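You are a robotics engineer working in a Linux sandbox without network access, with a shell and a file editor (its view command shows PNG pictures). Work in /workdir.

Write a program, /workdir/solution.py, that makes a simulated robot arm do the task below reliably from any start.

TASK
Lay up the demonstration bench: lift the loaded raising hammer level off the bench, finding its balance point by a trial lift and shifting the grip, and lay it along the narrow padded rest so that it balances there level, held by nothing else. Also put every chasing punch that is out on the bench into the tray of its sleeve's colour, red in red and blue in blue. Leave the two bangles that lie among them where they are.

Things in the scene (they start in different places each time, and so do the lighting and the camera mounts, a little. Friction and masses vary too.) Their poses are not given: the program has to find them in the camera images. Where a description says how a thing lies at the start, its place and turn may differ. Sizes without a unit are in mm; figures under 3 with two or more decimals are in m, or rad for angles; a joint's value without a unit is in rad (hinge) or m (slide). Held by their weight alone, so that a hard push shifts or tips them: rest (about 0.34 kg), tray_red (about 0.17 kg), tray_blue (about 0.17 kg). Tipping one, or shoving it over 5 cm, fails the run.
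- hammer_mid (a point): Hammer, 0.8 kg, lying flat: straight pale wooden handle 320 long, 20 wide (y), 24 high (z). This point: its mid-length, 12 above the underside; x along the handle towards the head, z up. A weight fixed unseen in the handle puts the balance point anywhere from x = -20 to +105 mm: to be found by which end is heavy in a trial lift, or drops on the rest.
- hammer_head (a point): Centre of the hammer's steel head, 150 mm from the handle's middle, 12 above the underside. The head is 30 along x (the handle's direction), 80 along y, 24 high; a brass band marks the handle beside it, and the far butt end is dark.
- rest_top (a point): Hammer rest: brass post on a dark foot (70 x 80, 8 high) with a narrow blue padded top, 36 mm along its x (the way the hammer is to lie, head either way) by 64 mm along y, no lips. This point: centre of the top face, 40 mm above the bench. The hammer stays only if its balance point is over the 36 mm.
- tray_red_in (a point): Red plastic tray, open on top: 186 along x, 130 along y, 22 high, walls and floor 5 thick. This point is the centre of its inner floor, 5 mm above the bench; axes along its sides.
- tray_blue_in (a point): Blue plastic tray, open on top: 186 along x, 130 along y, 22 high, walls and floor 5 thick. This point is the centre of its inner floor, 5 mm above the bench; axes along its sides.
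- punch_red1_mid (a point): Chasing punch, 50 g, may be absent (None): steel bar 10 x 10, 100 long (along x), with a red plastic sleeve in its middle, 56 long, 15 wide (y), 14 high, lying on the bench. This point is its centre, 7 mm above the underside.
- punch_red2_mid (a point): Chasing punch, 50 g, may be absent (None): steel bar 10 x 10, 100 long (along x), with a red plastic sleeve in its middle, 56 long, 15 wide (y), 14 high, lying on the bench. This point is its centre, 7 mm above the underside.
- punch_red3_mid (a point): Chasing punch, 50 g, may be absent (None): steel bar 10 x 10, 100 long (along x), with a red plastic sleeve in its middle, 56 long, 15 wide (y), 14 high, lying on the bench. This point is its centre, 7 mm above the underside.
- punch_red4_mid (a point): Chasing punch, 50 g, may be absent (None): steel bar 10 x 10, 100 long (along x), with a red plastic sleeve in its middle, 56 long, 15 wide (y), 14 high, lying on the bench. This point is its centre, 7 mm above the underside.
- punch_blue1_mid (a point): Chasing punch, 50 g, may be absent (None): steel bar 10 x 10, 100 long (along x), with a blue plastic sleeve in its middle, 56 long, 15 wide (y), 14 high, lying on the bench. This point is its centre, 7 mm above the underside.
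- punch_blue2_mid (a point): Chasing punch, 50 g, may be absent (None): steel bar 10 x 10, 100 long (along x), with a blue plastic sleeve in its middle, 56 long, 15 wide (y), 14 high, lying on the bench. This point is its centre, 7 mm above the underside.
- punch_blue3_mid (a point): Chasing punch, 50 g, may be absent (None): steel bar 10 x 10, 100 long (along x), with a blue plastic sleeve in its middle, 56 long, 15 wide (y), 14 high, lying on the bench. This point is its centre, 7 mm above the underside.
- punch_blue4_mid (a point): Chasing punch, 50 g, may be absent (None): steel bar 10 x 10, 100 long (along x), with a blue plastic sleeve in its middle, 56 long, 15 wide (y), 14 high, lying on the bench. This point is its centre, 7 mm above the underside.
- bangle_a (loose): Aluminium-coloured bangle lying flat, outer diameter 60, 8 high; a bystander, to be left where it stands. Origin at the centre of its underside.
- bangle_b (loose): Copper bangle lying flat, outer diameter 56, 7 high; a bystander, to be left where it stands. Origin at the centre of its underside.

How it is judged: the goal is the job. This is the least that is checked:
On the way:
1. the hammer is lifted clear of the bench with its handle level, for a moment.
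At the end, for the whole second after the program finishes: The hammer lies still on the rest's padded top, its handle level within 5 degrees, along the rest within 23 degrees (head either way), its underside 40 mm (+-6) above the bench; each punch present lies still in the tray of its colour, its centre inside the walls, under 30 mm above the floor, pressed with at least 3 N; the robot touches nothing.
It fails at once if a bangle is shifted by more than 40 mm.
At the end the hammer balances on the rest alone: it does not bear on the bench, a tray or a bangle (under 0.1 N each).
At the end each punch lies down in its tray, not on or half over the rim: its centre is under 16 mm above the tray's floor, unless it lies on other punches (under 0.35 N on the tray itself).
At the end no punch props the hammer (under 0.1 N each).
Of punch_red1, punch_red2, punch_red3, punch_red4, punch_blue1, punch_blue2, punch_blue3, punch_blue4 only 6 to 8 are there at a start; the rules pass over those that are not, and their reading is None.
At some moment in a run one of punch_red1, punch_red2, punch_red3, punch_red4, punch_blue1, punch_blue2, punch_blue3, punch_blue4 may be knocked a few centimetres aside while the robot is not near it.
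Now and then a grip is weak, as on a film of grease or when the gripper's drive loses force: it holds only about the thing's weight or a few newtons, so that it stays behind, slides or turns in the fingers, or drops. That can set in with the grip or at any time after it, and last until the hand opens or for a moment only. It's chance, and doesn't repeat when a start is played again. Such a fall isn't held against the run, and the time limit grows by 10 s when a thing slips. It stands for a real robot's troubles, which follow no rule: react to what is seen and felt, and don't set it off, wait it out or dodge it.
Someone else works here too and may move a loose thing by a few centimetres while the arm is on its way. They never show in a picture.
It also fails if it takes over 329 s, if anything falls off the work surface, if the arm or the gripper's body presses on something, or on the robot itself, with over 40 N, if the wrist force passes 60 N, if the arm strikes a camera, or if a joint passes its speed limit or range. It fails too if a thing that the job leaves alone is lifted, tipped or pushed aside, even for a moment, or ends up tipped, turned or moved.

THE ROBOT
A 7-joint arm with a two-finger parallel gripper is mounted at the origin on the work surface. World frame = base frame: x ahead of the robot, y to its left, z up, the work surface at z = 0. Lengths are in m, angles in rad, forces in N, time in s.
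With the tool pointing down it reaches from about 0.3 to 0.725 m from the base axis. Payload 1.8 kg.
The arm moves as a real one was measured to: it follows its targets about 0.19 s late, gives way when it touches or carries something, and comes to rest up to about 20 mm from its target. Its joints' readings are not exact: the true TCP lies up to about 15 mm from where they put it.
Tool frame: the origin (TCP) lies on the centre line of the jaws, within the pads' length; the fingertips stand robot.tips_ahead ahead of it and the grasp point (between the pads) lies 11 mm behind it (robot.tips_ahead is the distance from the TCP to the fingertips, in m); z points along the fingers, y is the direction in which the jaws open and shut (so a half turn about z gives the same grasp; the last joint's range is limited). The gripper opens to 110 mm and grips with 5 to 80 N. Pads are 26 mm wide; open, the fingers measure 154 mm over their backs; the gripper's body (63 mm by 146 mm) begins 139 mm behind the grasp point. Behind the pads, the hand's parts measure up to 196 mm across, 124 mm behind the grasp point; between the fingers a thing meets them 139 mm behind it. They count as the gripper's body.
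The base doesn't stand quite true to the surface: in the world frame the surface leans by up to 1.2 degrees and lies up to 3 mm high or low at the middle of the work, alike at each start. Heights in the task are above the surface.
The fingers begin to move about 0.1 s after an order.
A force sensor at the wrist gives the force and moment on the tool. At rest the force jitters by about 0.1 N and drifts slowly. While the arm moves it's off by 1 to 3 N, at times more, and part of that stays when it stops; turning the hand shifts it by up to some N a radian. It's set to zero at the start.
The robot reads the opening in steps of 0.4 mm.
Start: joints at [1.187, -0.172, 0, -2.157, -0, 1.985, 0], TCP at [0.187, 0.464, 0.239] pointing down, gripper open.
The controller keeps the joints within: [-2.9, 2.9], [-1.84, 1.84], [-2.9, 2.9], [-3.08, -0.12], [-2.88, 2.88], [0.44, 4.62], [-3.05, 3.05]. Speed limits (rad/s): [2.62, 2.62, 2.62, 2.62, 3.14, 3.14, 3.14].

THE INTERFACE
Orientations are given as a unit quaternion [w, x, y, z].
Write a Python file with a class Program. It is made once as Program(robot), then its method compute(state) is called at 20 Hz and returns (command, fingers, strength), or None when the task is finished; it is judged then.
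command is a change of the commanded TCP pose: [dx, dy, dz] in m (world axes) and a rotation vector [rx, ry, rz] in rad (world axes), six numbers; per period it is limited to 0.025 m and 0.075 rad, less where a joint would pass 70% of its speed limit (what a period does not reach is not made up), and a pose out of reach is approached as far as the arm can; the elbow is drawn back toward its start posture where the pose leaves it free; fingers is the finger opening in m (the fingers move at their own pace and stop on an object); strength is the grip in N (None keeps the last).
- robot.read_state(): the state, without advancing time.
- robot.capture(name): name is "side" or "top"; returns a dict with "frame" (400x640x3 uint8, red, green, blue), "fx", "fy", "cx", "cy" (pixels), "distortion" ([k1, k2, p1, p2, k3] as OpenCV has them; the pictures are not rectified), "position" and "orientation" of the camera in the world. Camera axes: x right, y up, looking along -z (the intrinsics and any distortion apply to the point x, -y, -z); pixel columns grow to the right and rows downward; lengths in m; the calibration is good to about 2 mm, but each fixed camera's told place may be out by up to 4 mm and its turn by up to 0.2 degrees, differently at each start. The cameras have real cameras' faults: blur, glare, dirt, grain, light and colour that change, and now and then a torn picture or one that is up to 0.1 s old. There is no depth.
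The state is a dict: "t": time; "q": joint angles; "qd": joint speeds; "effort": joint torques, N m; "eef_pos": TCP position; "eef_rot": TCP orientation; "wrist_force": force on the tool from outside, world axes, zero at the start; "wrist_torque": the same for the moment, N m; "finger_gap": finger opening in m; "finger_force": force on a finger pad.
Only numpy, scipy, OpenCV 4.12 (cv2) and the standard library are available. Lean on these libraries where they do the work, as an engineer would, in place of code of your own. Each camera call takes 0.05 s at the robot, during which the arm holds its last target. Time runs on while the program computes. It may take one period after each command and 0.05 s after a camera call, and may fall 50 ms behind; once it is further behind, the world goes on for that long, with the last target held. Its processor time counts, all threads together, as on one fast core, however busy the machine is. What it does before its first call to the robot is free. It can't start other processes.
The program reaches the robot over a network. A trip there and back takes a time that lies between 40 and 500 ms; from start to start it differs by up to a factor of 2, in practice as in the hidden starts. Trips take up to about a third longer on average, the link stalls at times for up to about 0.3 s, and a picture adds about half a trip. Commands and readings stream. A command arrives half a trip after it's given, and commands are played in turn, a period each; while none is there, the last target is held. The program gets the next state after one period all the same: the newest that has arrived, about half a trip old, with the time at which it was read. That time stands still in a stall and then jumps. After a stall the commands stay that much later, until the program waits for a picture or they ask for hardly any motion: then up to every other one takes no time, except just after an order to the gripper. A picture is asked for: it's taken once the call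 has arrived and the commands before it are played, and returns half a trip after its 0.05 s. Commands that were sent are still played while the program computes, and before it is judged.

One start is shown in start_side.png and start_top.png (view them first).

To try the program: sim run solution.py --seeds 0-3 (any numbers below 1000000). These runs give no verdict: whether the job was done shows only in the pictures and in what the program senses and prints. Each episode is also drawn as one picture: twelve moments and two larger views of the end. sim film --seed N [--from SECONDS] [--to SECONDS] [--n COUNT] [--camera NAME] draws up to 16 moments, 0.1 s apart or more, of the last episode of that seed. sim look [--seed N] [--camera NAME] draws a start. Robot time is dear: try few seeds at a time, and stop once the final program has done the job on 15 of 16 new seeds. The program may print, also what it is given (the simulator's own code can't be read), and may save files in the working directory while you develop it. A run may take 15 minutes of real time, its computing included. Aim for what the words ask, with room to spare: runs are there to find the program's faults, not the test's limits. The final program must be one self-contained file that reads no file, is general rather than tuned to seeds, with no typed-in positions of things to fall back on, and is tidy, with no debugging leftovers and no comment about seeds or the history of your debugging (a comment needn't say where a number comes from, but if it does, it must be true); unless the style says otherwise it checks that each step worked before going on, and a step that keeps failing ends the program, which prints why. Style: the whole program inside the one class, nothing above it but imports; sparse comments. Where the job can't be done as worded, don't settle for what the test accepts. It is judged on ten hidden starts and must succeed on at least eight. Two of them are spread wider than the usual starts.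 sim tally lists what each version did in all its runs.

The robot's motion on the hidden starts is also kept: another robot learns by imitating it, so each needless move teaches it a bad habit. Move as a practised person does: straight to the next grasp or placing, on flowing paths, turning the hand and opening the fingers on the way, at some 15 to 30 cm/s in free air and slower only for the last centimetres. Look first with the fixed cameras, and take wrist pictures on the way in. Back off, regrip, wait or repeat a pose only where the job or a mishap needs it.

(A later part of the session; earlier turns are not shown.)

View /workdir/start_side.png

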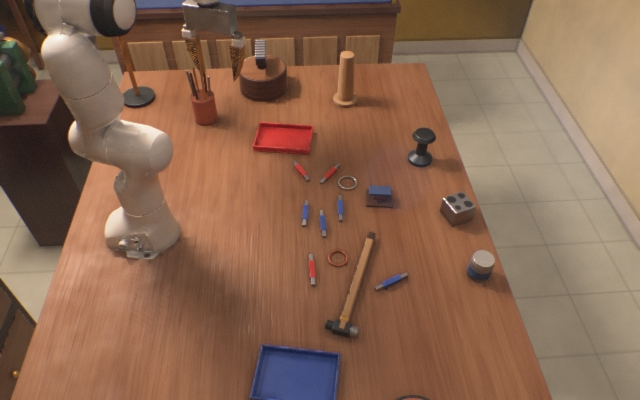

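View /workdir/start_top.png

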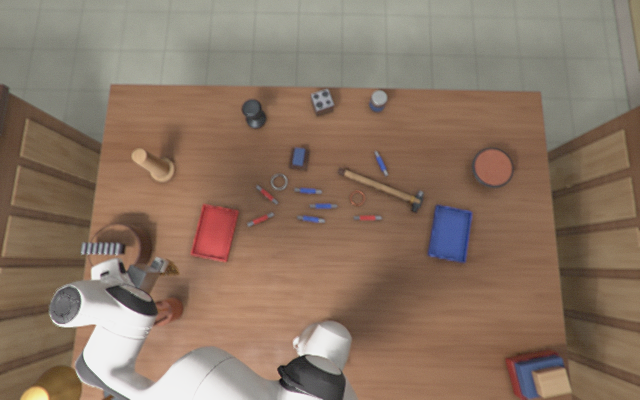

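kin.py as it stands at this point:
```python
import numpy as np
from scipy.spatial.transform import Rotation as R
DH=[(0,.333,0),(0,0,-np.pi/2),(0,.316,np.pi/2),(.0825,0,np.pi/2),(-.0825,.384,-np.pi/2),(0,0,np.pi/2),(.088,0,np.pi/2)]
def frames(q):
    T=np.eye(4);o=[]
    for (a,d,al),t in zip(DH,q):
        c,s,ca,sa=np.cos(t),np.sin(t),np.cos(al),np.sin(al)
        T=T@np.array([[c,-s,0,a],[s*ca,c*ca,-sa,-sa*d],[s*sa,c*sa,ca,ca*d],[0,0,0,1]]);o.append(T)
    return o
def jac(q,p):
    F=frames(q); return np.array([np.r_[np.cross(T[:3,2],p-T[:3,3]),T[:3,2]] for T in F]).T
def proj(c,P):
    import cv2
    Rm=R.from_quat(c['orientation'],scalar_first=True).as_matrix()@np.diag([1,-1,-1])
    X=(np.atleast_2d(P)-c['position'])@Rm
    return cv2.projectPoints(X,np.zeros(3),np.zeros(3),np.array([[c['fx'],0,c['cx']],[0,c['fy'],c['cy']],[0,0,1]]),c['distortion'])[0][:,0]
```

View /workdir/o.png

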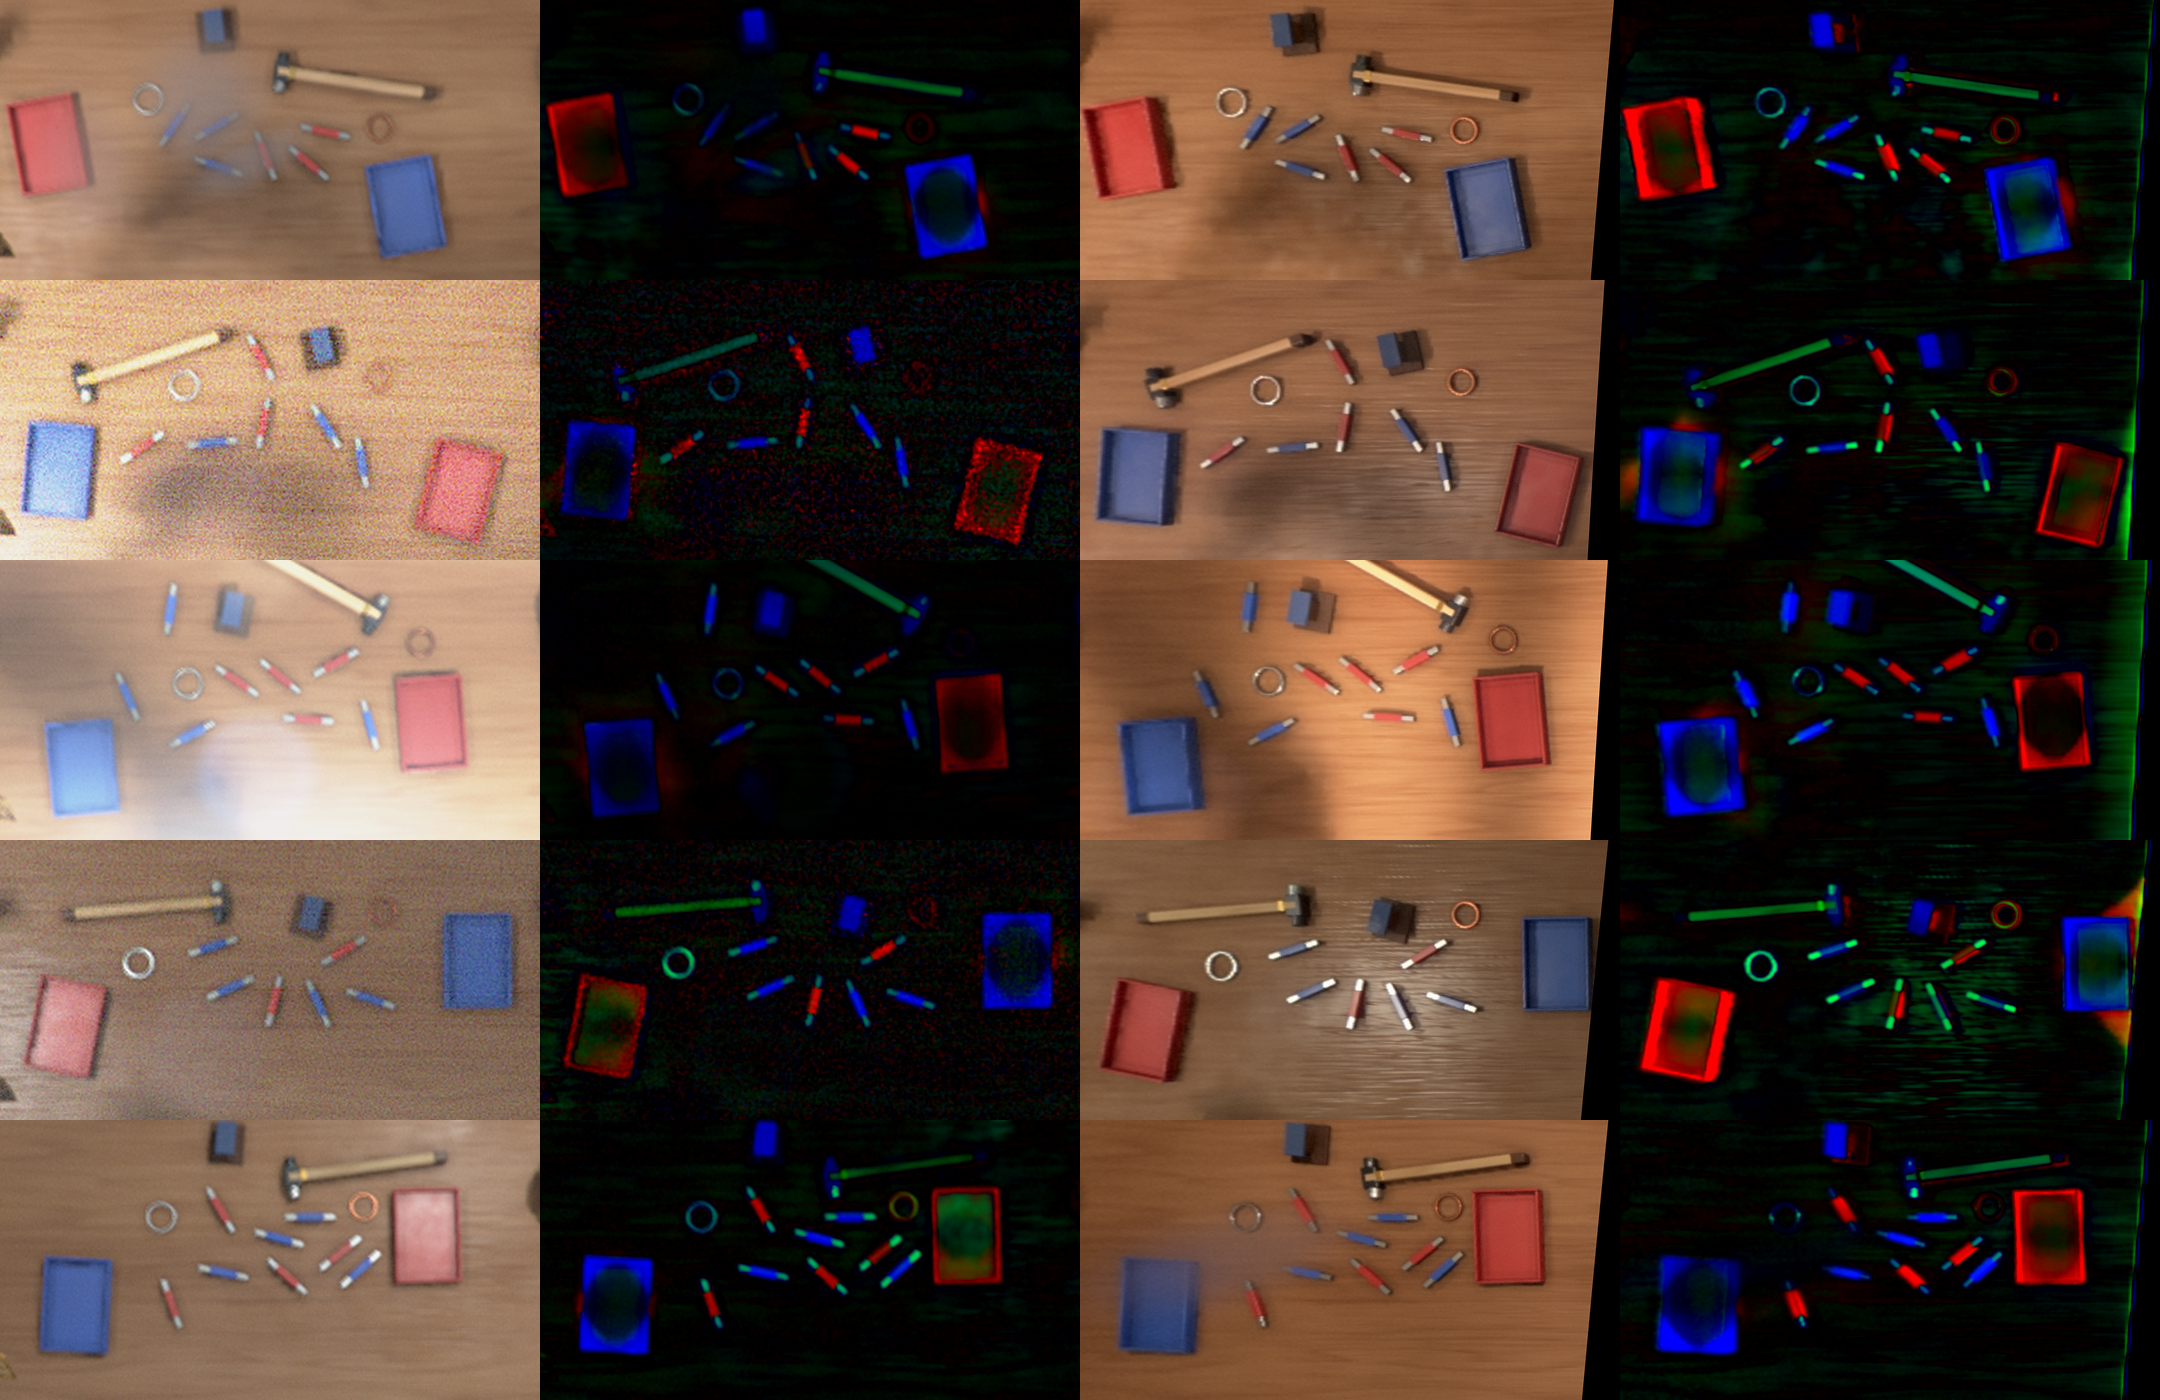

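```bash
cd /workdir; mkdir -p src; cat > src/vision.py <<'E'
    # ---------------------------------------------------------------- shapes

    @staticmethod
    def prism(lower, upper, weight=1.0, step=0.004):
        """Convex part between two polygons: its face planes and points along its edges."""
        lower, upper = np.array(lower, float), np.array(upper, float)
        starts = np.vstack([lower, upper, lower])
        ends = np.vstack([np.roll(lower, 1, 0), np.roll(upper, 1, 0), upper])
        points, tangents = [], []
        for a, b in zip(starts, ends):
            length = np.linalg.norm(b - a)
            n = max(1, round(length / step))
            points.append(a + np.outer((np.arange(n) + 0.5) / n, b - a))
            tangents.append(np.tile((b - a) / length, (n, 1)))
        planes = np.unique(ConvexHull(starts).equations.round(7), axis=0)
        return SimpleNamespace(points=np.vstack(points), tangents=np.vstack(tangents), planes=planes, weight=weight)

    def box(self, xs, ys, zs, weight=1.0, step=0.004):
        """Box part from its extents in mm."""
        corners = [(xs[0], ys[0]), (xs[1], ys[0]), (xs[1], ys[1]), (xs[0], ys[1])]
        return self.prism(*[np.array([(x, y, z) for x, y in corners]) / 1000 for z in zs], weight, step)

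    def make_shapes(self):
        box = self.box
        turn = np.linspace(0, 2 * np.pi, 16, endpoint=False)
        ring = [np.c_[0.03 * np.cos(turn), 0.03 * np.sin(turn), np.full(16, z)] for z in (0, 0.008)]
        return {
            "punch": [box((-28, 28), (-7.5, 7.5), (0, 14)), box((-50, 50), (-5, 5), (2, 12))],
            "hammer": [box((-160, 160), (-10, 10), (0, 24), step=0.006), box((135, 165), (-40, 40), (0, 24))],
            "rest": [box((-18, 18), (-32, 32), (34, 40), 2.0), box((-35, 35), (-40, 40), (0, 8))],
            "tray": [box((-93, 93), (-65, 65), (0, 22), step=0.008)],
            "bangle": [self.prism(*ring)],
        }

    def hand_shape(self, gap):
        half = 500 * gap
        parts = [self.box(*self.BODY, 0.5, 0.006)]
        for side in (1, -1):
            faces = [np.array([(x, side * (half + y), z) for y, z in self.FINGER]) / 1000 for x in (-13, 13)]
            xs, ys, zs = self.CARRIAGE
            parts += [self.prism(*faces), self.box(xs, side * (half + np.array(ys)), zs)]
        return parts

    def bench(self, xy):
        return self.BENCH[0] + np.asarray(xy)[..., :2] @ self.BENCH[1:]

    def thing(self, kind, pose, colour=None, score=0.0):
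        """A thing lying on the bench at pose (x, y, yaw); lift and pitch say how it lies if not flat."""
        return SimpleNamespace(kind=kind, colour=colour, xy=np.array(pose[:2], float), yaw=float(pose[2]),
                               lift=0.0, pitch=0.0, score=score, tries=0)

    def frame(self, thing):
        lean = Rotation.from_rotvec([self.BENCH[2], -self.BENCH[1], 0])
        turn = lean * Rotation.from_euler("ZY", [thing.yaw, thing.pitch])
        return np.r_[thing.xy, self.bench(thing.xy) + thing.lift], turn.as_matrix()

    @staticmethod
    def turned(points, yaw):
        c, s = np.cos(yaw), np.sin(yaw)
        return np.asarray(points) @ np.array([[c, s], [-s, c]])

    def local(self, thing, xy):
        return self.turned(xy - thing.xy, -thing.yaw)

    @staticmethod
    def wrap(angle, period=np.pi):
        return (angle + period / 2) % period - period / 2

    # ---------------------------------------------------------------- pictures

    def make_view(self, name, shot, state):
        axes = Rotation.from_quat(shot["orientation"], scalar_first=True).as_matrix() * [1, -1, -1]
        lens = np.array([[shot["fx"], 0, shot["cx"]], [0, shot["fy"], shot["cy"]], [0, 0, 1]])
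        view = SimpleNamespace(name=name, axes=axes, lens=lens, distortion=np.array(shot["distortion"], float),
                               eye=shot["position"] + self.camera_shift[name], rgb=shot["frame"], state=state, maps=None)
        view.tones = np.log(cv2.GaussianBlur(view.rgb.astype(np.float32), (0, 0), 0.7) + 12)
        view.arm = self.arm_mask(view)
        return view

    @staticmethod
    def project(view, points):
        rays = (np.atleast_2d(points) - view.eye) @ view.axes
        return cv2.projectPoints(rays, np.zeros(3), np.zeros(3), view.lens, view.distortion)[0][:, 0]

    def arm_mask(self, view):
        """Pixels that the arm may cover."""
        mask = np.zeros(view.rgb.shape[:2], np.uint8)
        links = self.links(view.state["q"])
        tcp, axes = self.hand_pose(view.state)
        joints = [np.zeros(3), *links[[1, 2, 3, 4, 6], :3, 3], tcp - 0.27 * axes[:, 2]]
        for a, b, radius in zip(joints, joints[1:], (0.1, 0.11, 0.1, 0.11, 0.08, 0.08)):
            for centre in np.linspace(a, b, 7):
                depth = (centre - view.eye) @ view.axes[:, 2]
                pixel = self.project(view, centre)[0].clip(-3000, 3000)
                cv2.circle(mask, pixel.astype(int), int(view.lens[0, 0] * radius / depth), 1, -1)
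        for part in self.hand_shape(view.state["finger_gap"]):
            outline = cv2.convexHull(self.project(view, tcp + part.points @ axes.T).round().astype(np.int32))
            cv2.fillConvexPoly(mask, outline, 1)
            cv2.polylines(mask, [outline], True, 1, 3)
        return mask

    def maps(self, view):
        """The view seen from straight above, as maps of how its colour differs from the bench's."""
        if view.maps is None:
            cell, corner = self.CELL, np.array(self.AREA[0])
            size = tuple(((self.AREA[1] - corner) / cell).astype(int))
            plane = np.c_[cell * np.r_[np.eye(2), [self.BENCH[1:]]], np.r_[corner, self.bench(corner) + 0.01] - view.eye]
            grid = cv2.initUndistortRectifyMap(view.lens, view.distortion, np.linalg.inv(view.axes.T @ plane),
                                               np.eye(3), size, cv2.CV_32FC1)
            rgb = cv2.remap(view.rgb, *grid, cv2.INTER_LINEAR, borderMode=cv2.BORDER_REPLICATE)
            hidden = cv2.remap(view.arm, *grid, cv2.INTER_NEAREST, borderValue=1) > 0
            tones = np.log(cv2.GaussianBlur(rgb.astype(np.float32), (0, 0), 0.8) + 12)
            small = cv2.resize(np.where(hidden[..., None], np.median(rgb[~hidden][::7], 0).astype(np.uint8), rgb),
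                               None, fx=0.25, fy=0.25, interpolation=cv2.INTER_AREA)
            ground = np.log(cv2.resize(cv2.medianBlur(small, 27), size).astype(np.float32) + 12)
            r, g, b = cv2.split(tones - ground)
            view.maps = {"red": 2 * (r - g), "blue": b - r, "pale": 1.5 * g - 0.5 * r, "light": (r + g + b) / 3,
                         "grey": tones.min(2) - tones.max(2), "hidden": hidden.astype(np.float32)}
        return view.maps

    def probe(self, chart, poses, xs, ys):
        """Mean of a map over a patch of points (mm, in the frame of each pose)."""
        u, v = (np.float32(np.meshgrid(xs, ys)) / np.float32(1000 * self.CELL)).reshape(2, 1, -1)
        x, y = np.float32((poses[:, :2] - self.AREA[0]) / self.CELL).T[..., None]
        c, s = np.float32([np.cos(poses[:, 2:]), np.sin(poses[:, 2:])])
        return cv2.remap(chart, x + c * u - s * v, y + s * u + c * v, cv2.INTER_LINEAR,
                         borderMode=cv2.BORDER_REPLICATE).mean(1)

    def peaks(self, view, chart, size, count, floor=0.0):
        """Centres of the strongest blobs of about the given size within the arm's range."""
        sigma = size / self.CELL
        chart = chart * (1 - self.maps(view)["hidden"])
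        blobs = cv2.GaussianBlur(chart, (0, 0), sigma) - cv2.blur(chart, (int(4 * sigma) * 2 + 1,) * 2)
        rows, columns = np.nonzero((blobs == cv2.dilate(blobs, np.ones((9, 9)))) & (blobs > floor))
        xy = np.c_[columns, rows][np.argsort(-blobs[rows, columns])] * self.CELL + self.AREA[0]
        return xy[np.abs(np.linalg.norm(xy, axis=1) - 0.53) < 0.28][:count]

    def scan(self, score, centres, along, across, yaws):
        """The best pose and its score round each centre, best first (shifts in mm, yaws in degrees)."""
        u, v, yaw = np.reshape(np.meshgrid(np.divide(along, 1000), np.divide(across, 1000), np.radians(yaws)), (3, -1))
        steps = np.c_[u * np.cos(yaw) - v * np.sin(yaw), u * np.sin(yaw) + v * np.cos(yaw), yaw]
        found = []
        for centre in centres:
            poses = steps + np.r_[centre[:2], 0]
            scores = score(poses)
            found.append((poses[scores.argmax()], float(scores.max())))
        return sorted(found, key=lambda item: -item[1])

    def edge_profiles(self, view, parts, origin, axes, motions, masked):
        """Edge strength across each visible model edge point, and its shift in pixels per unit motion."""
        points = np.vstack([part.points for part in parts])
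        tangents = np.vstack([part.tangents for part in parts])
        weights = np.concatenate([np.full(len(part.points), part.weight) for part in parts])
        rays = (view.eye - origin) @ axes - points
        rays /= np.linalg.norm(rays, axis=1, keepdims=True)
        seen = np.ones(len(points), bool)
        for part in parts:
            rate = rays @ part.planes[:, :3].T + 1e-12
            reach = -(points @ part.planes[:, :3].T + part.planes[:, 3] + 3e-4) / rate
            seen &= np.where(rate < 0, reach, 0).max(1) >= np.where(rate > 0, reach, np.inf).min(1)
        points, tangents, weights = origin + points[seen] @ axes.T, tangents[seen] @ axes.T, weights[seen]
        pixels = self.project(view, points)
        along = self.project(view, points + 0.001 * tangents) - pixels
        along /= np.linalg.norm(along, axis=1, keepdims=True) + 1e-9
        normals = along[:, ::-1] * [1, -1]
        shifts = np.array([((self.project(view, points + 0.001 * (m[:3] + np.cross(m[3:], points - origin))) - pixels)
                            * normals).sum(1) * 1000 for m in motions])
        inside = pixels.clip(0, np.array(view.arm.shape[::-1]) - 1)
        usable = (inside == pixels).all(1)
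        if masked:
            usable &= view.arm[inside[:, 1].astype(int), inside[:, 0].astype(int)] == 0
        lines = pixels[:, None] + normals[:, None] * np.arange(-25, 26)[:, None] / 2
        tones = sum(cv2.remap(view.tones, np.float32(lines + k * along[:, None]), None, cv2.INTER_LINEAR,
                              borderMode=cv2.BORDER_REPLICATE) for k in (-1, 0, 1)) / 3
        step = tones[:, 2:] - tones[:, :-2]
        strength = np.linalg.norm(2.5 * step - 1.7 * step.mean(2, keepdims=True), axis=2)
        profiles = strength / (strength + np.median(strength.max(1)))
        return profiles[usable] * weights[usable, None], shifts[:, usable]

    def fit_edges(self, views, parts, origin, axes, motions, spans, masked=True):
        """How far along each motion the model best lies on the pictures' edges, and how well."""
        found = [self.edge_profiles(view, parts, origin, axes, motions, masked) for view in views]
        profiles, shifts = np.vstack([f[0] for f in found]), np.hstack([f[1] for f in found])
        best, spans = np.zeros(len(spans)), np.array(spans)
        if len(profiles) < 20:
            return best, 0.0
        ticks = np.linspace(-1, 1, {2: 15, 3: 9}.get(len(spans), 5))
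        grid = np.reshape(np.meshgrid(*[ticks] * len(spans)), (len(spans), -1)).T
        rows = np.tile(np.arange(len(profiles), dtype=np.float32), (len(grid), 1))
        for scale in (1, 0.35, 0.12):
            trials = best + grid * spans * scale
            scores = cv2.remap(np.float32(profiles), np.float32(24 + 2 * trials @ shifts), rows, cv2.INTER_LINEAR,
                               borderMode=cv2.BORDER_REPLICATE).mean(1)
            best = trials[scores.argmax()]
        return best, float(scores.max() / profiles.mean())

    def refine(self, thing, views, span, swing):
        step, thing.fit = self.fit_edges(views, self.shapes[thing.kind], *self.frame(thing), np.eye(6)[[0, 1, 5]],
                                         (span, span, swing))
        thing.xy, thing.yaw = thing.xy + step[:2], thing.yaw + step[2]
        return thing

    # ---------------------------------------------------------------- finding things

    def find_tray(self, view, colour):
        chart = np.minimum(self.maps(view)[colour], 0.8)
        xs, ys = np.linspace(-80, 80, 7), np.linspace(-55, 55, 5)

        def score(poses):
            inner = [self.probe(chart, poses, xs, (-57, 57)), self.probe(chart, poses, (-85, 85), ys)]
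            outer = [self.probe(chart, poses, xs, (-77, 77)), self.probe(chart, poses, (-105, 105), ys)]
            return (sum(inner) - sum(outer)) / 2

        shifts = np.arange(-18, 19, 6)
        centres = self.peaks(view, cv2.blur(chart, (29, 29)), 0.015, 3)
        return [self.thing("tray", pose, colour, s) for pose, s in self.scan(score, centres, shifts, shifts, np.arange(0, 180, 6))]

    def find_rest(self, view):
        maps = self.maps(view)

        def score(poses):
            xs, ys = (-12, 0, 12), (-25, -12, 0, 12, 25)
            top = np.min([self.probe(maps["blue"], poses, [x], ys) for x in xs], 0)
            round_it = [self.probe(maps["blue"], poses, *patch)
                        for patch in (([-29], ys), ([29], ys), (xs, [-43]), (xs, [43]))]
            return top - (np.max(round_it, 0) + np.mean(round_it, 0)) / 2

        found = []
        for pose, s in self.scan(score, self.peaks(view, maps["blue"], 0.012, 16), (-4, 0, 4), (-6, 0, 6), np.arange(0, 180, 10)):
            pose[:2] += (view.eye[:2] - pose[:2]) * 0.028 / view.eye[2]
            foot = np.median([self.probe(maps["light"], pose[None], [x], [y])[0] for x in (-28, 28) for y in (-30, 0, 30)])
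            found.append(self.thing("rest", pose, score=s * np.clip(-3 * foot, 0.1, 1)))
        return found

    def find_hammer(self, view):
        maps = self.maps(view)
        steel = np.clip(maps["blue"], 0, 0.6) + np.clip(-maps["light"], 0, 0.6)

        def score(poses):
            parts = []
            for xs in np.linspace(-260, -30, 12).reshape(3, 4):
                flanks = np.maximum(*[self.probe(maps["pale"], poses, xs, [y]) for y in (-24, 24)])
                parts.append(np.minimum(self.probe(maps["pale"], poses, xs, (-4, 4)) - flanks, 0.4))
            head = np.minimum(*[self.probe(steel, poses, (-6, 6), (y * 18, y * 30)) for y in (-1, 1)])
            return np.median(parts, 0) / 2 + np.mean(parts, 0) / 2 + 0.3 * head

        heads = self.peaks(view, steel - 2 * cv2.morphologyEx(steel, cv2.MORPH_OPEN, np.ones((25, 25))), 0.012, 20)
        found = self.scan(score, heads, [0], np.arange(-30, 31, 6), np.arange(0, 360, 3))
        return [self.thing("hammer", np.r_[p[:2] - self.turned([0.15, 0], p[2]), p[2]], score=s) for p, s in found]

    def find_bangles(self, view):
        """Per kind of bangle, the places where a thin ring stands out all the way round."""
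        maps, found = self.maps(view), {}
        y, x = np.mgrid[-14:15, -14:15] * self.CELL
        sector = (np.arctan2(y, x) // (np.pi / 3)) % 6
        for colour, radius in (("blue", 0.027), ("red", 0.025)):
            detail = [maps[name] - cv2.medianBlur(cv2.medianBlur(maps[name], 5), 5) * 0 - cv2.blur(maps[name], (9, 9)) for name in (colour, "light")]
            chart = np.minimum(detail[0] + 0.5 * np.abs(detail[1]), 0.4)
            off = np.abs(np.hypot(x, y) - radius)
            arcs = []
            for k in range(6):
                on, beside = (off < 0.003) & (sector == k), (np.abs(off - 0.012) < 0.003) & (sector == k)
                arcs.append(cv2.filter2D(chart, -1, np.float32(on / on.sum() - beside / beside.sum())))
            rings = np.sort(arcs, 0)[:3].mean(0) * (1 - maps["hidden"])
            row, column = np.unravel_index(rings.argmax(), rings.shape)
            xy = np.array([column, row]) * self.CELL + self.AREA[0]
            found[colour] = self.thing("bangle", np.r_[xy - (view.eye[:2] - xy) * 0.005 / view.eye[2], 0], colour, rings.max())
        return found

    def punch_score(self, view, colour, poses):
        """High where a sleeve of this colour lies between two steel ends."""
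        maps = self.maps(view)
        xs = (-22, -11, 0, 11, 22)
        sleeve = self.probe(maps[colour], poses, xs, (-3, 3))
        sleeve -= np.maximum(*[self.probe(maps[colour], poses, xs, [y]) for y in (-18, 18)])
        ends = []
        for xs in ((-45, -36), (36, 45)):
            beside = (self.probe(maps["grey"], poses, xs, (-15, 15)) * 2 + self.probe(maps["grey"], poses, [1.4 * sum(xs) / 1.8], [0])) / 3
            ends.append(self.probe(maps["grey"], poses, xs, (-1.5, 1.5)) - beside)
        steel = (np.minimum(*ends) + np.mean(ends, 0)) / 2
        return np.sqrt(np.maximum(sleeve, 0) * np.maximum(steel, 0))

    def find_punches(self, view):
        maps, found = self.maps(view), []
        for colour in ("red", "blue"):
            chart = cv2.morphologyEx(maps[colour], cv2.MORPH_TOPHAT, np.ones((13, 13)))
            poses = self.scan(lambda p: self.punch_score(view, colour, p), self.peaks(view, chart, 0.007, 24, 0.02),
                              np.arange(-20, 21, 5), (-3, 0, 3), np.arange(0, 180, 7.5))
            found += [self.thing("punch", pose, colour, s) for pose, s in poses]
        kept = []
        for punch in sorted(found, key=lambda p: -p.score):
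            if not any((np.abs(self.local(other, punch.xy)) < (0.06, 0.012)).all() for other in kept):
                kept.append(punch)
        return kept
E
cat > src/head0.py <<'E'
from types import SimpleNamespace

import cv2
import numpy as np
from scipy.spatial import ConvexHull
from scipy.spatial.transform import Rotation
import kin

class Program:
    BENCH = np.array([0., 0, 0])
    CELL = 0.003
    AREA = ((0.12, -0.63), (0.87, 0.63))
    BODY = ((-31.5, 31.5), (-73, 73), (-222, -150))
    CARRIAGE = ((-15, 15), (8, 43), (-140, -115))
    FINGER = ((0, 8), (2, 8), (28, -55), (38, -112), (0, -112))
    def __init__(self):
        self.shapes=self.make_shapes(); self.camera_shift={'top':np.zeros(3),'side':np.zeros(3)}
    def links(self,q): return np.array(kin.frames(q))
    def hand_pose(self,s): return s['eef_pos'],Rotation.from_quat(s['eef_rot'],scalar_first=True).as_matrix()
E
cat src/head0.py src/vision.py > vis0.py
cat > t1.py <<'E'
import pickle,glob,cv2,numpy as np,time
from vis0 import Program
cv2.setNumThreads(1)
P=Program()
top=lambda l,n=3:[round(t.score,2) for t in sorted(l,key=lambda t:-t.score)[:n]]
best=lambda l:max(l,key=lambda t:t.score)
def draw(im,v,t,k,o):
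    org,ax=P.frame(t)
    for part in P.shapes[t.kind]:
        uv=P.project(v,org+part.points@ax.T)
        cv2.polylines(im,[cv2.convexHull((((uv-o+.5)*k-.5)*16).astype(np.int32))],True,(0,255,0),1,cv2.LINE_AA,4)
res=[];ims=[]
for i,f in enumerate(sorted(glob.glob('cap/*.pkl'))):
    d=pickle.load(open(f,'rb'));res.append({})
    for c in('top','side'):
        T=[time.time()];tk=lambda:T.append(time.time())
        v=P.make_view(c,d[c][0],d['st']);tk();P.maps(v);tk()
        tr=[P.find_tray(v,k) for k in('red','blue')];tk()
        r=P.find_rest(v);tk();h=P.find_hammer(v);tk();b=P.find_bangles(v);tk();p=P.find_punches(v);tk()
        far=lambda l:[t for t in l if t is best(l) or np.linalg.norm(t.xy-best(l).xy)>.05]
        print(i,c,[top(far(x),2) for x in tr],'R',top(far(r),2),'H',top(far(h),2),'B',[round(float(x.score),2) for x in b.values()],top(p,11))
        th=[P.refine(best(x),[v],.012,.08) for x in tr]+[P.refine(best(r),[v],.008,.2),P.refine(best(h),[v],.015,.04)]+list(b.values())+[P.refine(x,[v],.005,.1) for x in p if x.score>.08];tk()
        res[-1][c]=(v.eye,th)
        o,sz=((230,100),(270,300)) if c=='side' else ((175,105),(300,180))
        k=2 if c=='side' else 1.8
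        im=cv2.resize(v.rgb[o[1]:o[1]+sz[1],o[0]:o[0]+sz[0],::-1],None,fx=k,fy=k,interpolation=cv2.INTER_CUBIC)
        for t in th: draw(im,v,t,k,np.array(o))
        ims.append(im)
print(np.diff(T).round(3))
pickle.dump(res,open('res.pk','wb'))
for k in range(2):
  cv2.imwrite(f'd{k}.png',np.vstack([np.hstack(ims[16*k+8*r+c:16*k+8*r+8:2]) for r in(0,1) for c in(0,1)]))
E
python3 t1.py
```

View /workdir/d1.png

```text
0 top [[0.33, 0.27], [0.36, 0.36]] R [np.float32(0.52), np.float32(0.03)] H [0.58, 0.25] B [0.13, 0.09] [0.52, 0.47, 0.31, 0.25, 0.24, 0.23, 0.22, 0.13, 0.09, 0.08, 0.07]
0 side [[0.45, 0.39], [0.39, 0.36]] R [np.float32(0.73), np.float32(0.1)] H [0.61, 0.28] B [0.24, 0.19] [0.65, 0.65, 0.6, 0.57, 0.54, 0.54, 0.37, 0.33, 0.25, 0.24, 0.24]
1 top [[0.39, 0.37], [0.43, 0.38]] R [np.float32(0.68), np.float32(0.14)] H [0.58, 0.3] B [0.2, 0.08] [0.56, 0.56, 0.55, 0.55, 0.53, 0.52, 0.47, 0.45, 0.28, 0.27, 0.19]
1 side [[0.36, 0.36], [0.41, 0.39]] R [np.float32(0.92), np.float32(0.1)] H [0.61, 0.3] B [0.23, 0.13] [0.72, 0.7, 0.7, 0.66, 0.63, 0.61, 0.61, 0.6, 0.3, 0.25, 0.24]
2 top [[0.34, 0.31], [0.35, 0.35]] R [np.float32(0.69), np.float32(0.05)] H [0.6, 0.3] B [0.22, 0.09] [0.47, 0.46, 0.45, 0.43, 0.42, 0.39, 0.3, 0.17, 0.16, 0.14, 0.13]
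2 side [[0.4, 0.35], [0.36, 0.33]] R [np.float32(0.86), np.float32(0.18)] H [0.62, 0.31] B [0.27, 0.12] [0.62, 0.61, 0.6, 0.49, 0.46, 0.45, 0.36, 0.32, 0.31, 0.3, 0.3]
3 top [[0.33, 0.33], [0.37, 0.37]] R [np.float32(0.74), np.float32(0.08)] H [0.61, 0.34] B [0.27, 0.08] [0.7, 0.7, 0.68, 0.68, 0.59, 0.56, 0.55, 0.3, 0.18, 0.15, 0.15]
3 side [[0.37, 0.1], [0.39, 0.36]] R [np.float32(0.57), np.float32(0.24)] H [0.62, 0.46] B [0.35, 0.19] [0.67, 0.6, 0.59, 0.47, 0.35, 0.35, 0.33, 0.29, 0.28, 0.28, 0.28]
4 top [[0.38, 0.33], [0.36, 0.35]] R [np.float32(0.6), np.float32(0.1)] H [0.54, 0.37] B [0.22, 0.13] [0.59, 0.58, 0.57, 0.56, 0.55, 0.55, 0.54, 0.52, 0.23, 0.19, 0.15]
4 side [[0.38, 0.37], [0.37, 0.34]] R [np.float32(0.59), np.float32(0.24)] H [0.58, 0.34] B [0.28, 0.24] [0.65, 0.62, 0.53, 0.53, 0.52, 0.52, 0.47, 0.43, 0.38, 0.31, 0.26]
5 top [[0.4, 0.4], [0.4, 0.39]] R [np.float32(0.71), np.float32(0.07)] H [0.58, 0.29] B [0.24, 0.08] [0.63, 0.62, 0.62, 0.59, 0.55, 0.54, 0.25, 0.15, 0.12, 0.09, 0.09]
5 side [[0.39, 0.33], [0.42, 0.38]] R [np.float32(0.83), np.float32(0.2)] H [0.62, 0.32] B [0.25, 0.14] [0.83, 0.83, 0.68, 0.66, 0.65, 0.54, 0.29, 0.25, 0.25, 0.25, 0.21]
6 top [[0.38, 0.37], [0.39, 0.39]] R [np.float32(0.76), np.float32(0.06)] H [0.58, 0.34] B [0.25, 0.14] [0.72, 0.69, 0.68, 0.66, 0.65, 0.63, 0.62, 0.53, 0.27, 0.17, 0.17]
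6 side [[0.43, 0.36], [0.41, 0.4]] R [np.float32(0.86), np.float32(0.29)] H [0.62, 0.29] B [0.17, 0.16] [0.76, 0.73, 0.69, 0.67, 0.64, 0.61, 0.6, 0.58, 0.26, 0.24, 0.22]
7 top [[0.42, 0.4], [0.37, 0.36]] R [np.float32(0.75), np.float32(0.1)] H [0.58, 0.4] B [0.27, 0.11] [0.67, 0.64, 0.63, 0.63, 0.63, 0.63, 0.59, 0.23, 0.18, 0.17, 0.12]
7 side [[0.43, 0.42], [0.37, 0.37]] R [np.float32(0.83), np.float32(0.12)] H [0.61, 0.37] B [0.23, 0.14] [0.7, 0.69, 0.64, 0.63, 0.62, 0.61, 0.58, 0.21, 0.21, 0.2, 0.15]
8 top [[0.39, 0.38], [0.37, 0.36]] R [np.float32(0.62), np.float32(0.04)] H [0.46, 0.39] B [0.27, 0.09] [0.61, 0.59, 0.59, 0.58, 0.57, 0.53, 0.2, 0.15, 0.13, 0.1, 0.1]
8 side [[0.4, 0.38], [0.36, 0.36]] R [np.float32(0.71), np.float32(0.23)] H [0.63, 0.3] B [0.21, 0.1] [0.67, 0.64, 0.63, 0.63, 0.6, 0.53, 0.21, 0.19, 0.17, 0.16, 0.16]
9 top [[0.34, 0.32], [0.36, 0.08]] R [np.float32(0.74), np.float32(0.04)] H [0.51, 0.27] B [0.2, 0.08] [0.61, 0.6, 0.53, 0.53, 0.5, 0.43, 0.23, 0.23, 0.2, 0.19, 0.17]
9 side [[0.34, 0.33], [0.36, 0.34]] R [np.float32(0.65), np.float32(0.08)] H [0.62, 0.28] B [0.24, 0.17] [0.56, 0.52, 0.47, 0.38, 0.37, 0.36, 0.19, 0.17, 0.16, 0.15, 0.15]
10 top [[0.36, 0.35], [0.41, 0.4]] R [np.float32(0.74), np.float32(0.12)] H [0.62, 0.31] B [0.27, 0.11] [0.65, 0.64, 0.61, 0.6, 0.58, 0.56, 0.54, 0.52, 0.25, 0.21, 0.16]
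10 side [[0.23, 0.19], [0.37, 0.07]] R [np.float32(0.61), np.float32(0.26)] H [0.63, 0.33] B [0.15, 0.15] [0.6, 0.53, 0.53, 0.48, 0.45, 0.42, 0.4, 0.4, 0.24, 0.19, 0.18]
11 top [[0.27, 0.26], [0.29, 0.26]] R [np.float32(0.31), np.float32(0.04)] H [0.54, 0.37] B [0.16, 0.05] [0.5, 0.44, 0.39, 0.38, 0.38, 0.36, 0.32, 0.3, 0.2, 0.18, 0.16]
11 side [[0.47, 0.38], [0.4, 0.39]] R [np.float32(0.41), np.float32(0.14)] H [0.62, 0.39] B [0.2, 0.14] [0.69, 0.68, 0.64, 0.63, 0.57, 0.56, 0.52, 0.52, 0.36, 0.24, 0.2]
12 top [[0.37, 0.33], [0.36, 0.35]] R [np.float32(0.7), np.float32(0.06)] H [0.52, 0.31] B [0.3, 0.12] [0.71, 0.69, 0.66, 0.64, 0.57, 0.57, 0.56, 0.54, 0.28, 0.18, 0.16]
12 side [[0.44, 0.43], [0.43, 0.24]] R [np.float32(0.98), np.float32(0.19)] H [0.64, 0.3] B [0.22, 0.15] [0.85, 0.78, 0.76, 0.73, 0.62, 0.6, 0.57, 0.56, 0.26, 0.23, 0.21]
13 top [[0.26, 0.25], [0.37, 0.35]] R [np.float32(0.58), np.float32(0.05)] H [0.48, 0.31] B [0.25, 0.1] [0.56, 0.56, 0.55, 0.52, 0.51, 0.5, 0.18, 0.16, 0.14, 0.14, 0.12]
13 side [[0.38, 0.21], [0.44, 0.39]] R [np.float32(0.66), np.float32(0.18)] H [0.54, 0.41] B [0.31, 0.28] [0.51, 0.43, 0.42, 0.41, 0.37, 0.33, 0.28, 0.27, 0.27, 0.24, 0.23]
14 top [[0.39, 0.38], [0.35, 0.35]] R [np.float32(0.45), np.float32(0.05)] H [0.48, 0.45] B [0.22, 0.16] [0.55, 0.54, 0.53, 0.53, 0.52, 0.5, 0.49, 0.46, 0.2, 0.16, 0.13]
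14 side [[0.41, 0.38], [0.37, 0.34]] R [np.float32(0.74), np.float32(0.14)] H [0.61, 0.3] B [0.18, 0.15] [0.7, 0.65, 0.61, 0.61, 0.55, 0.55, 0.53, 0.46, 0.19, 0.17, 0.15]
15 top [[0.24, 0.24], [0.36, 0.35]] R [np.float32(0.7), np.float32(0.09)] H [0.39, 0.33] B [0.24, 0.17] [0.61, 0.6, 0.58, 0.55, 0.53, 0.49, 0.48, 0.4, 0.22, 0.18, 0.16]
15 side [[0.41, 0.38], [0.36, 0.06]] R [np.float32(1.0), np.float32(0.1)] H [0.61, 0.37] B [0.1, 0.17] [0.78, 0.76, 0.73, 0.69, 0.65, 0.58, 0.46, 0.42, 0.26, 0.25, 0.21]
[0.006 0.015 0.01  0.01  0.046 0.082 0.053 0.075]
```

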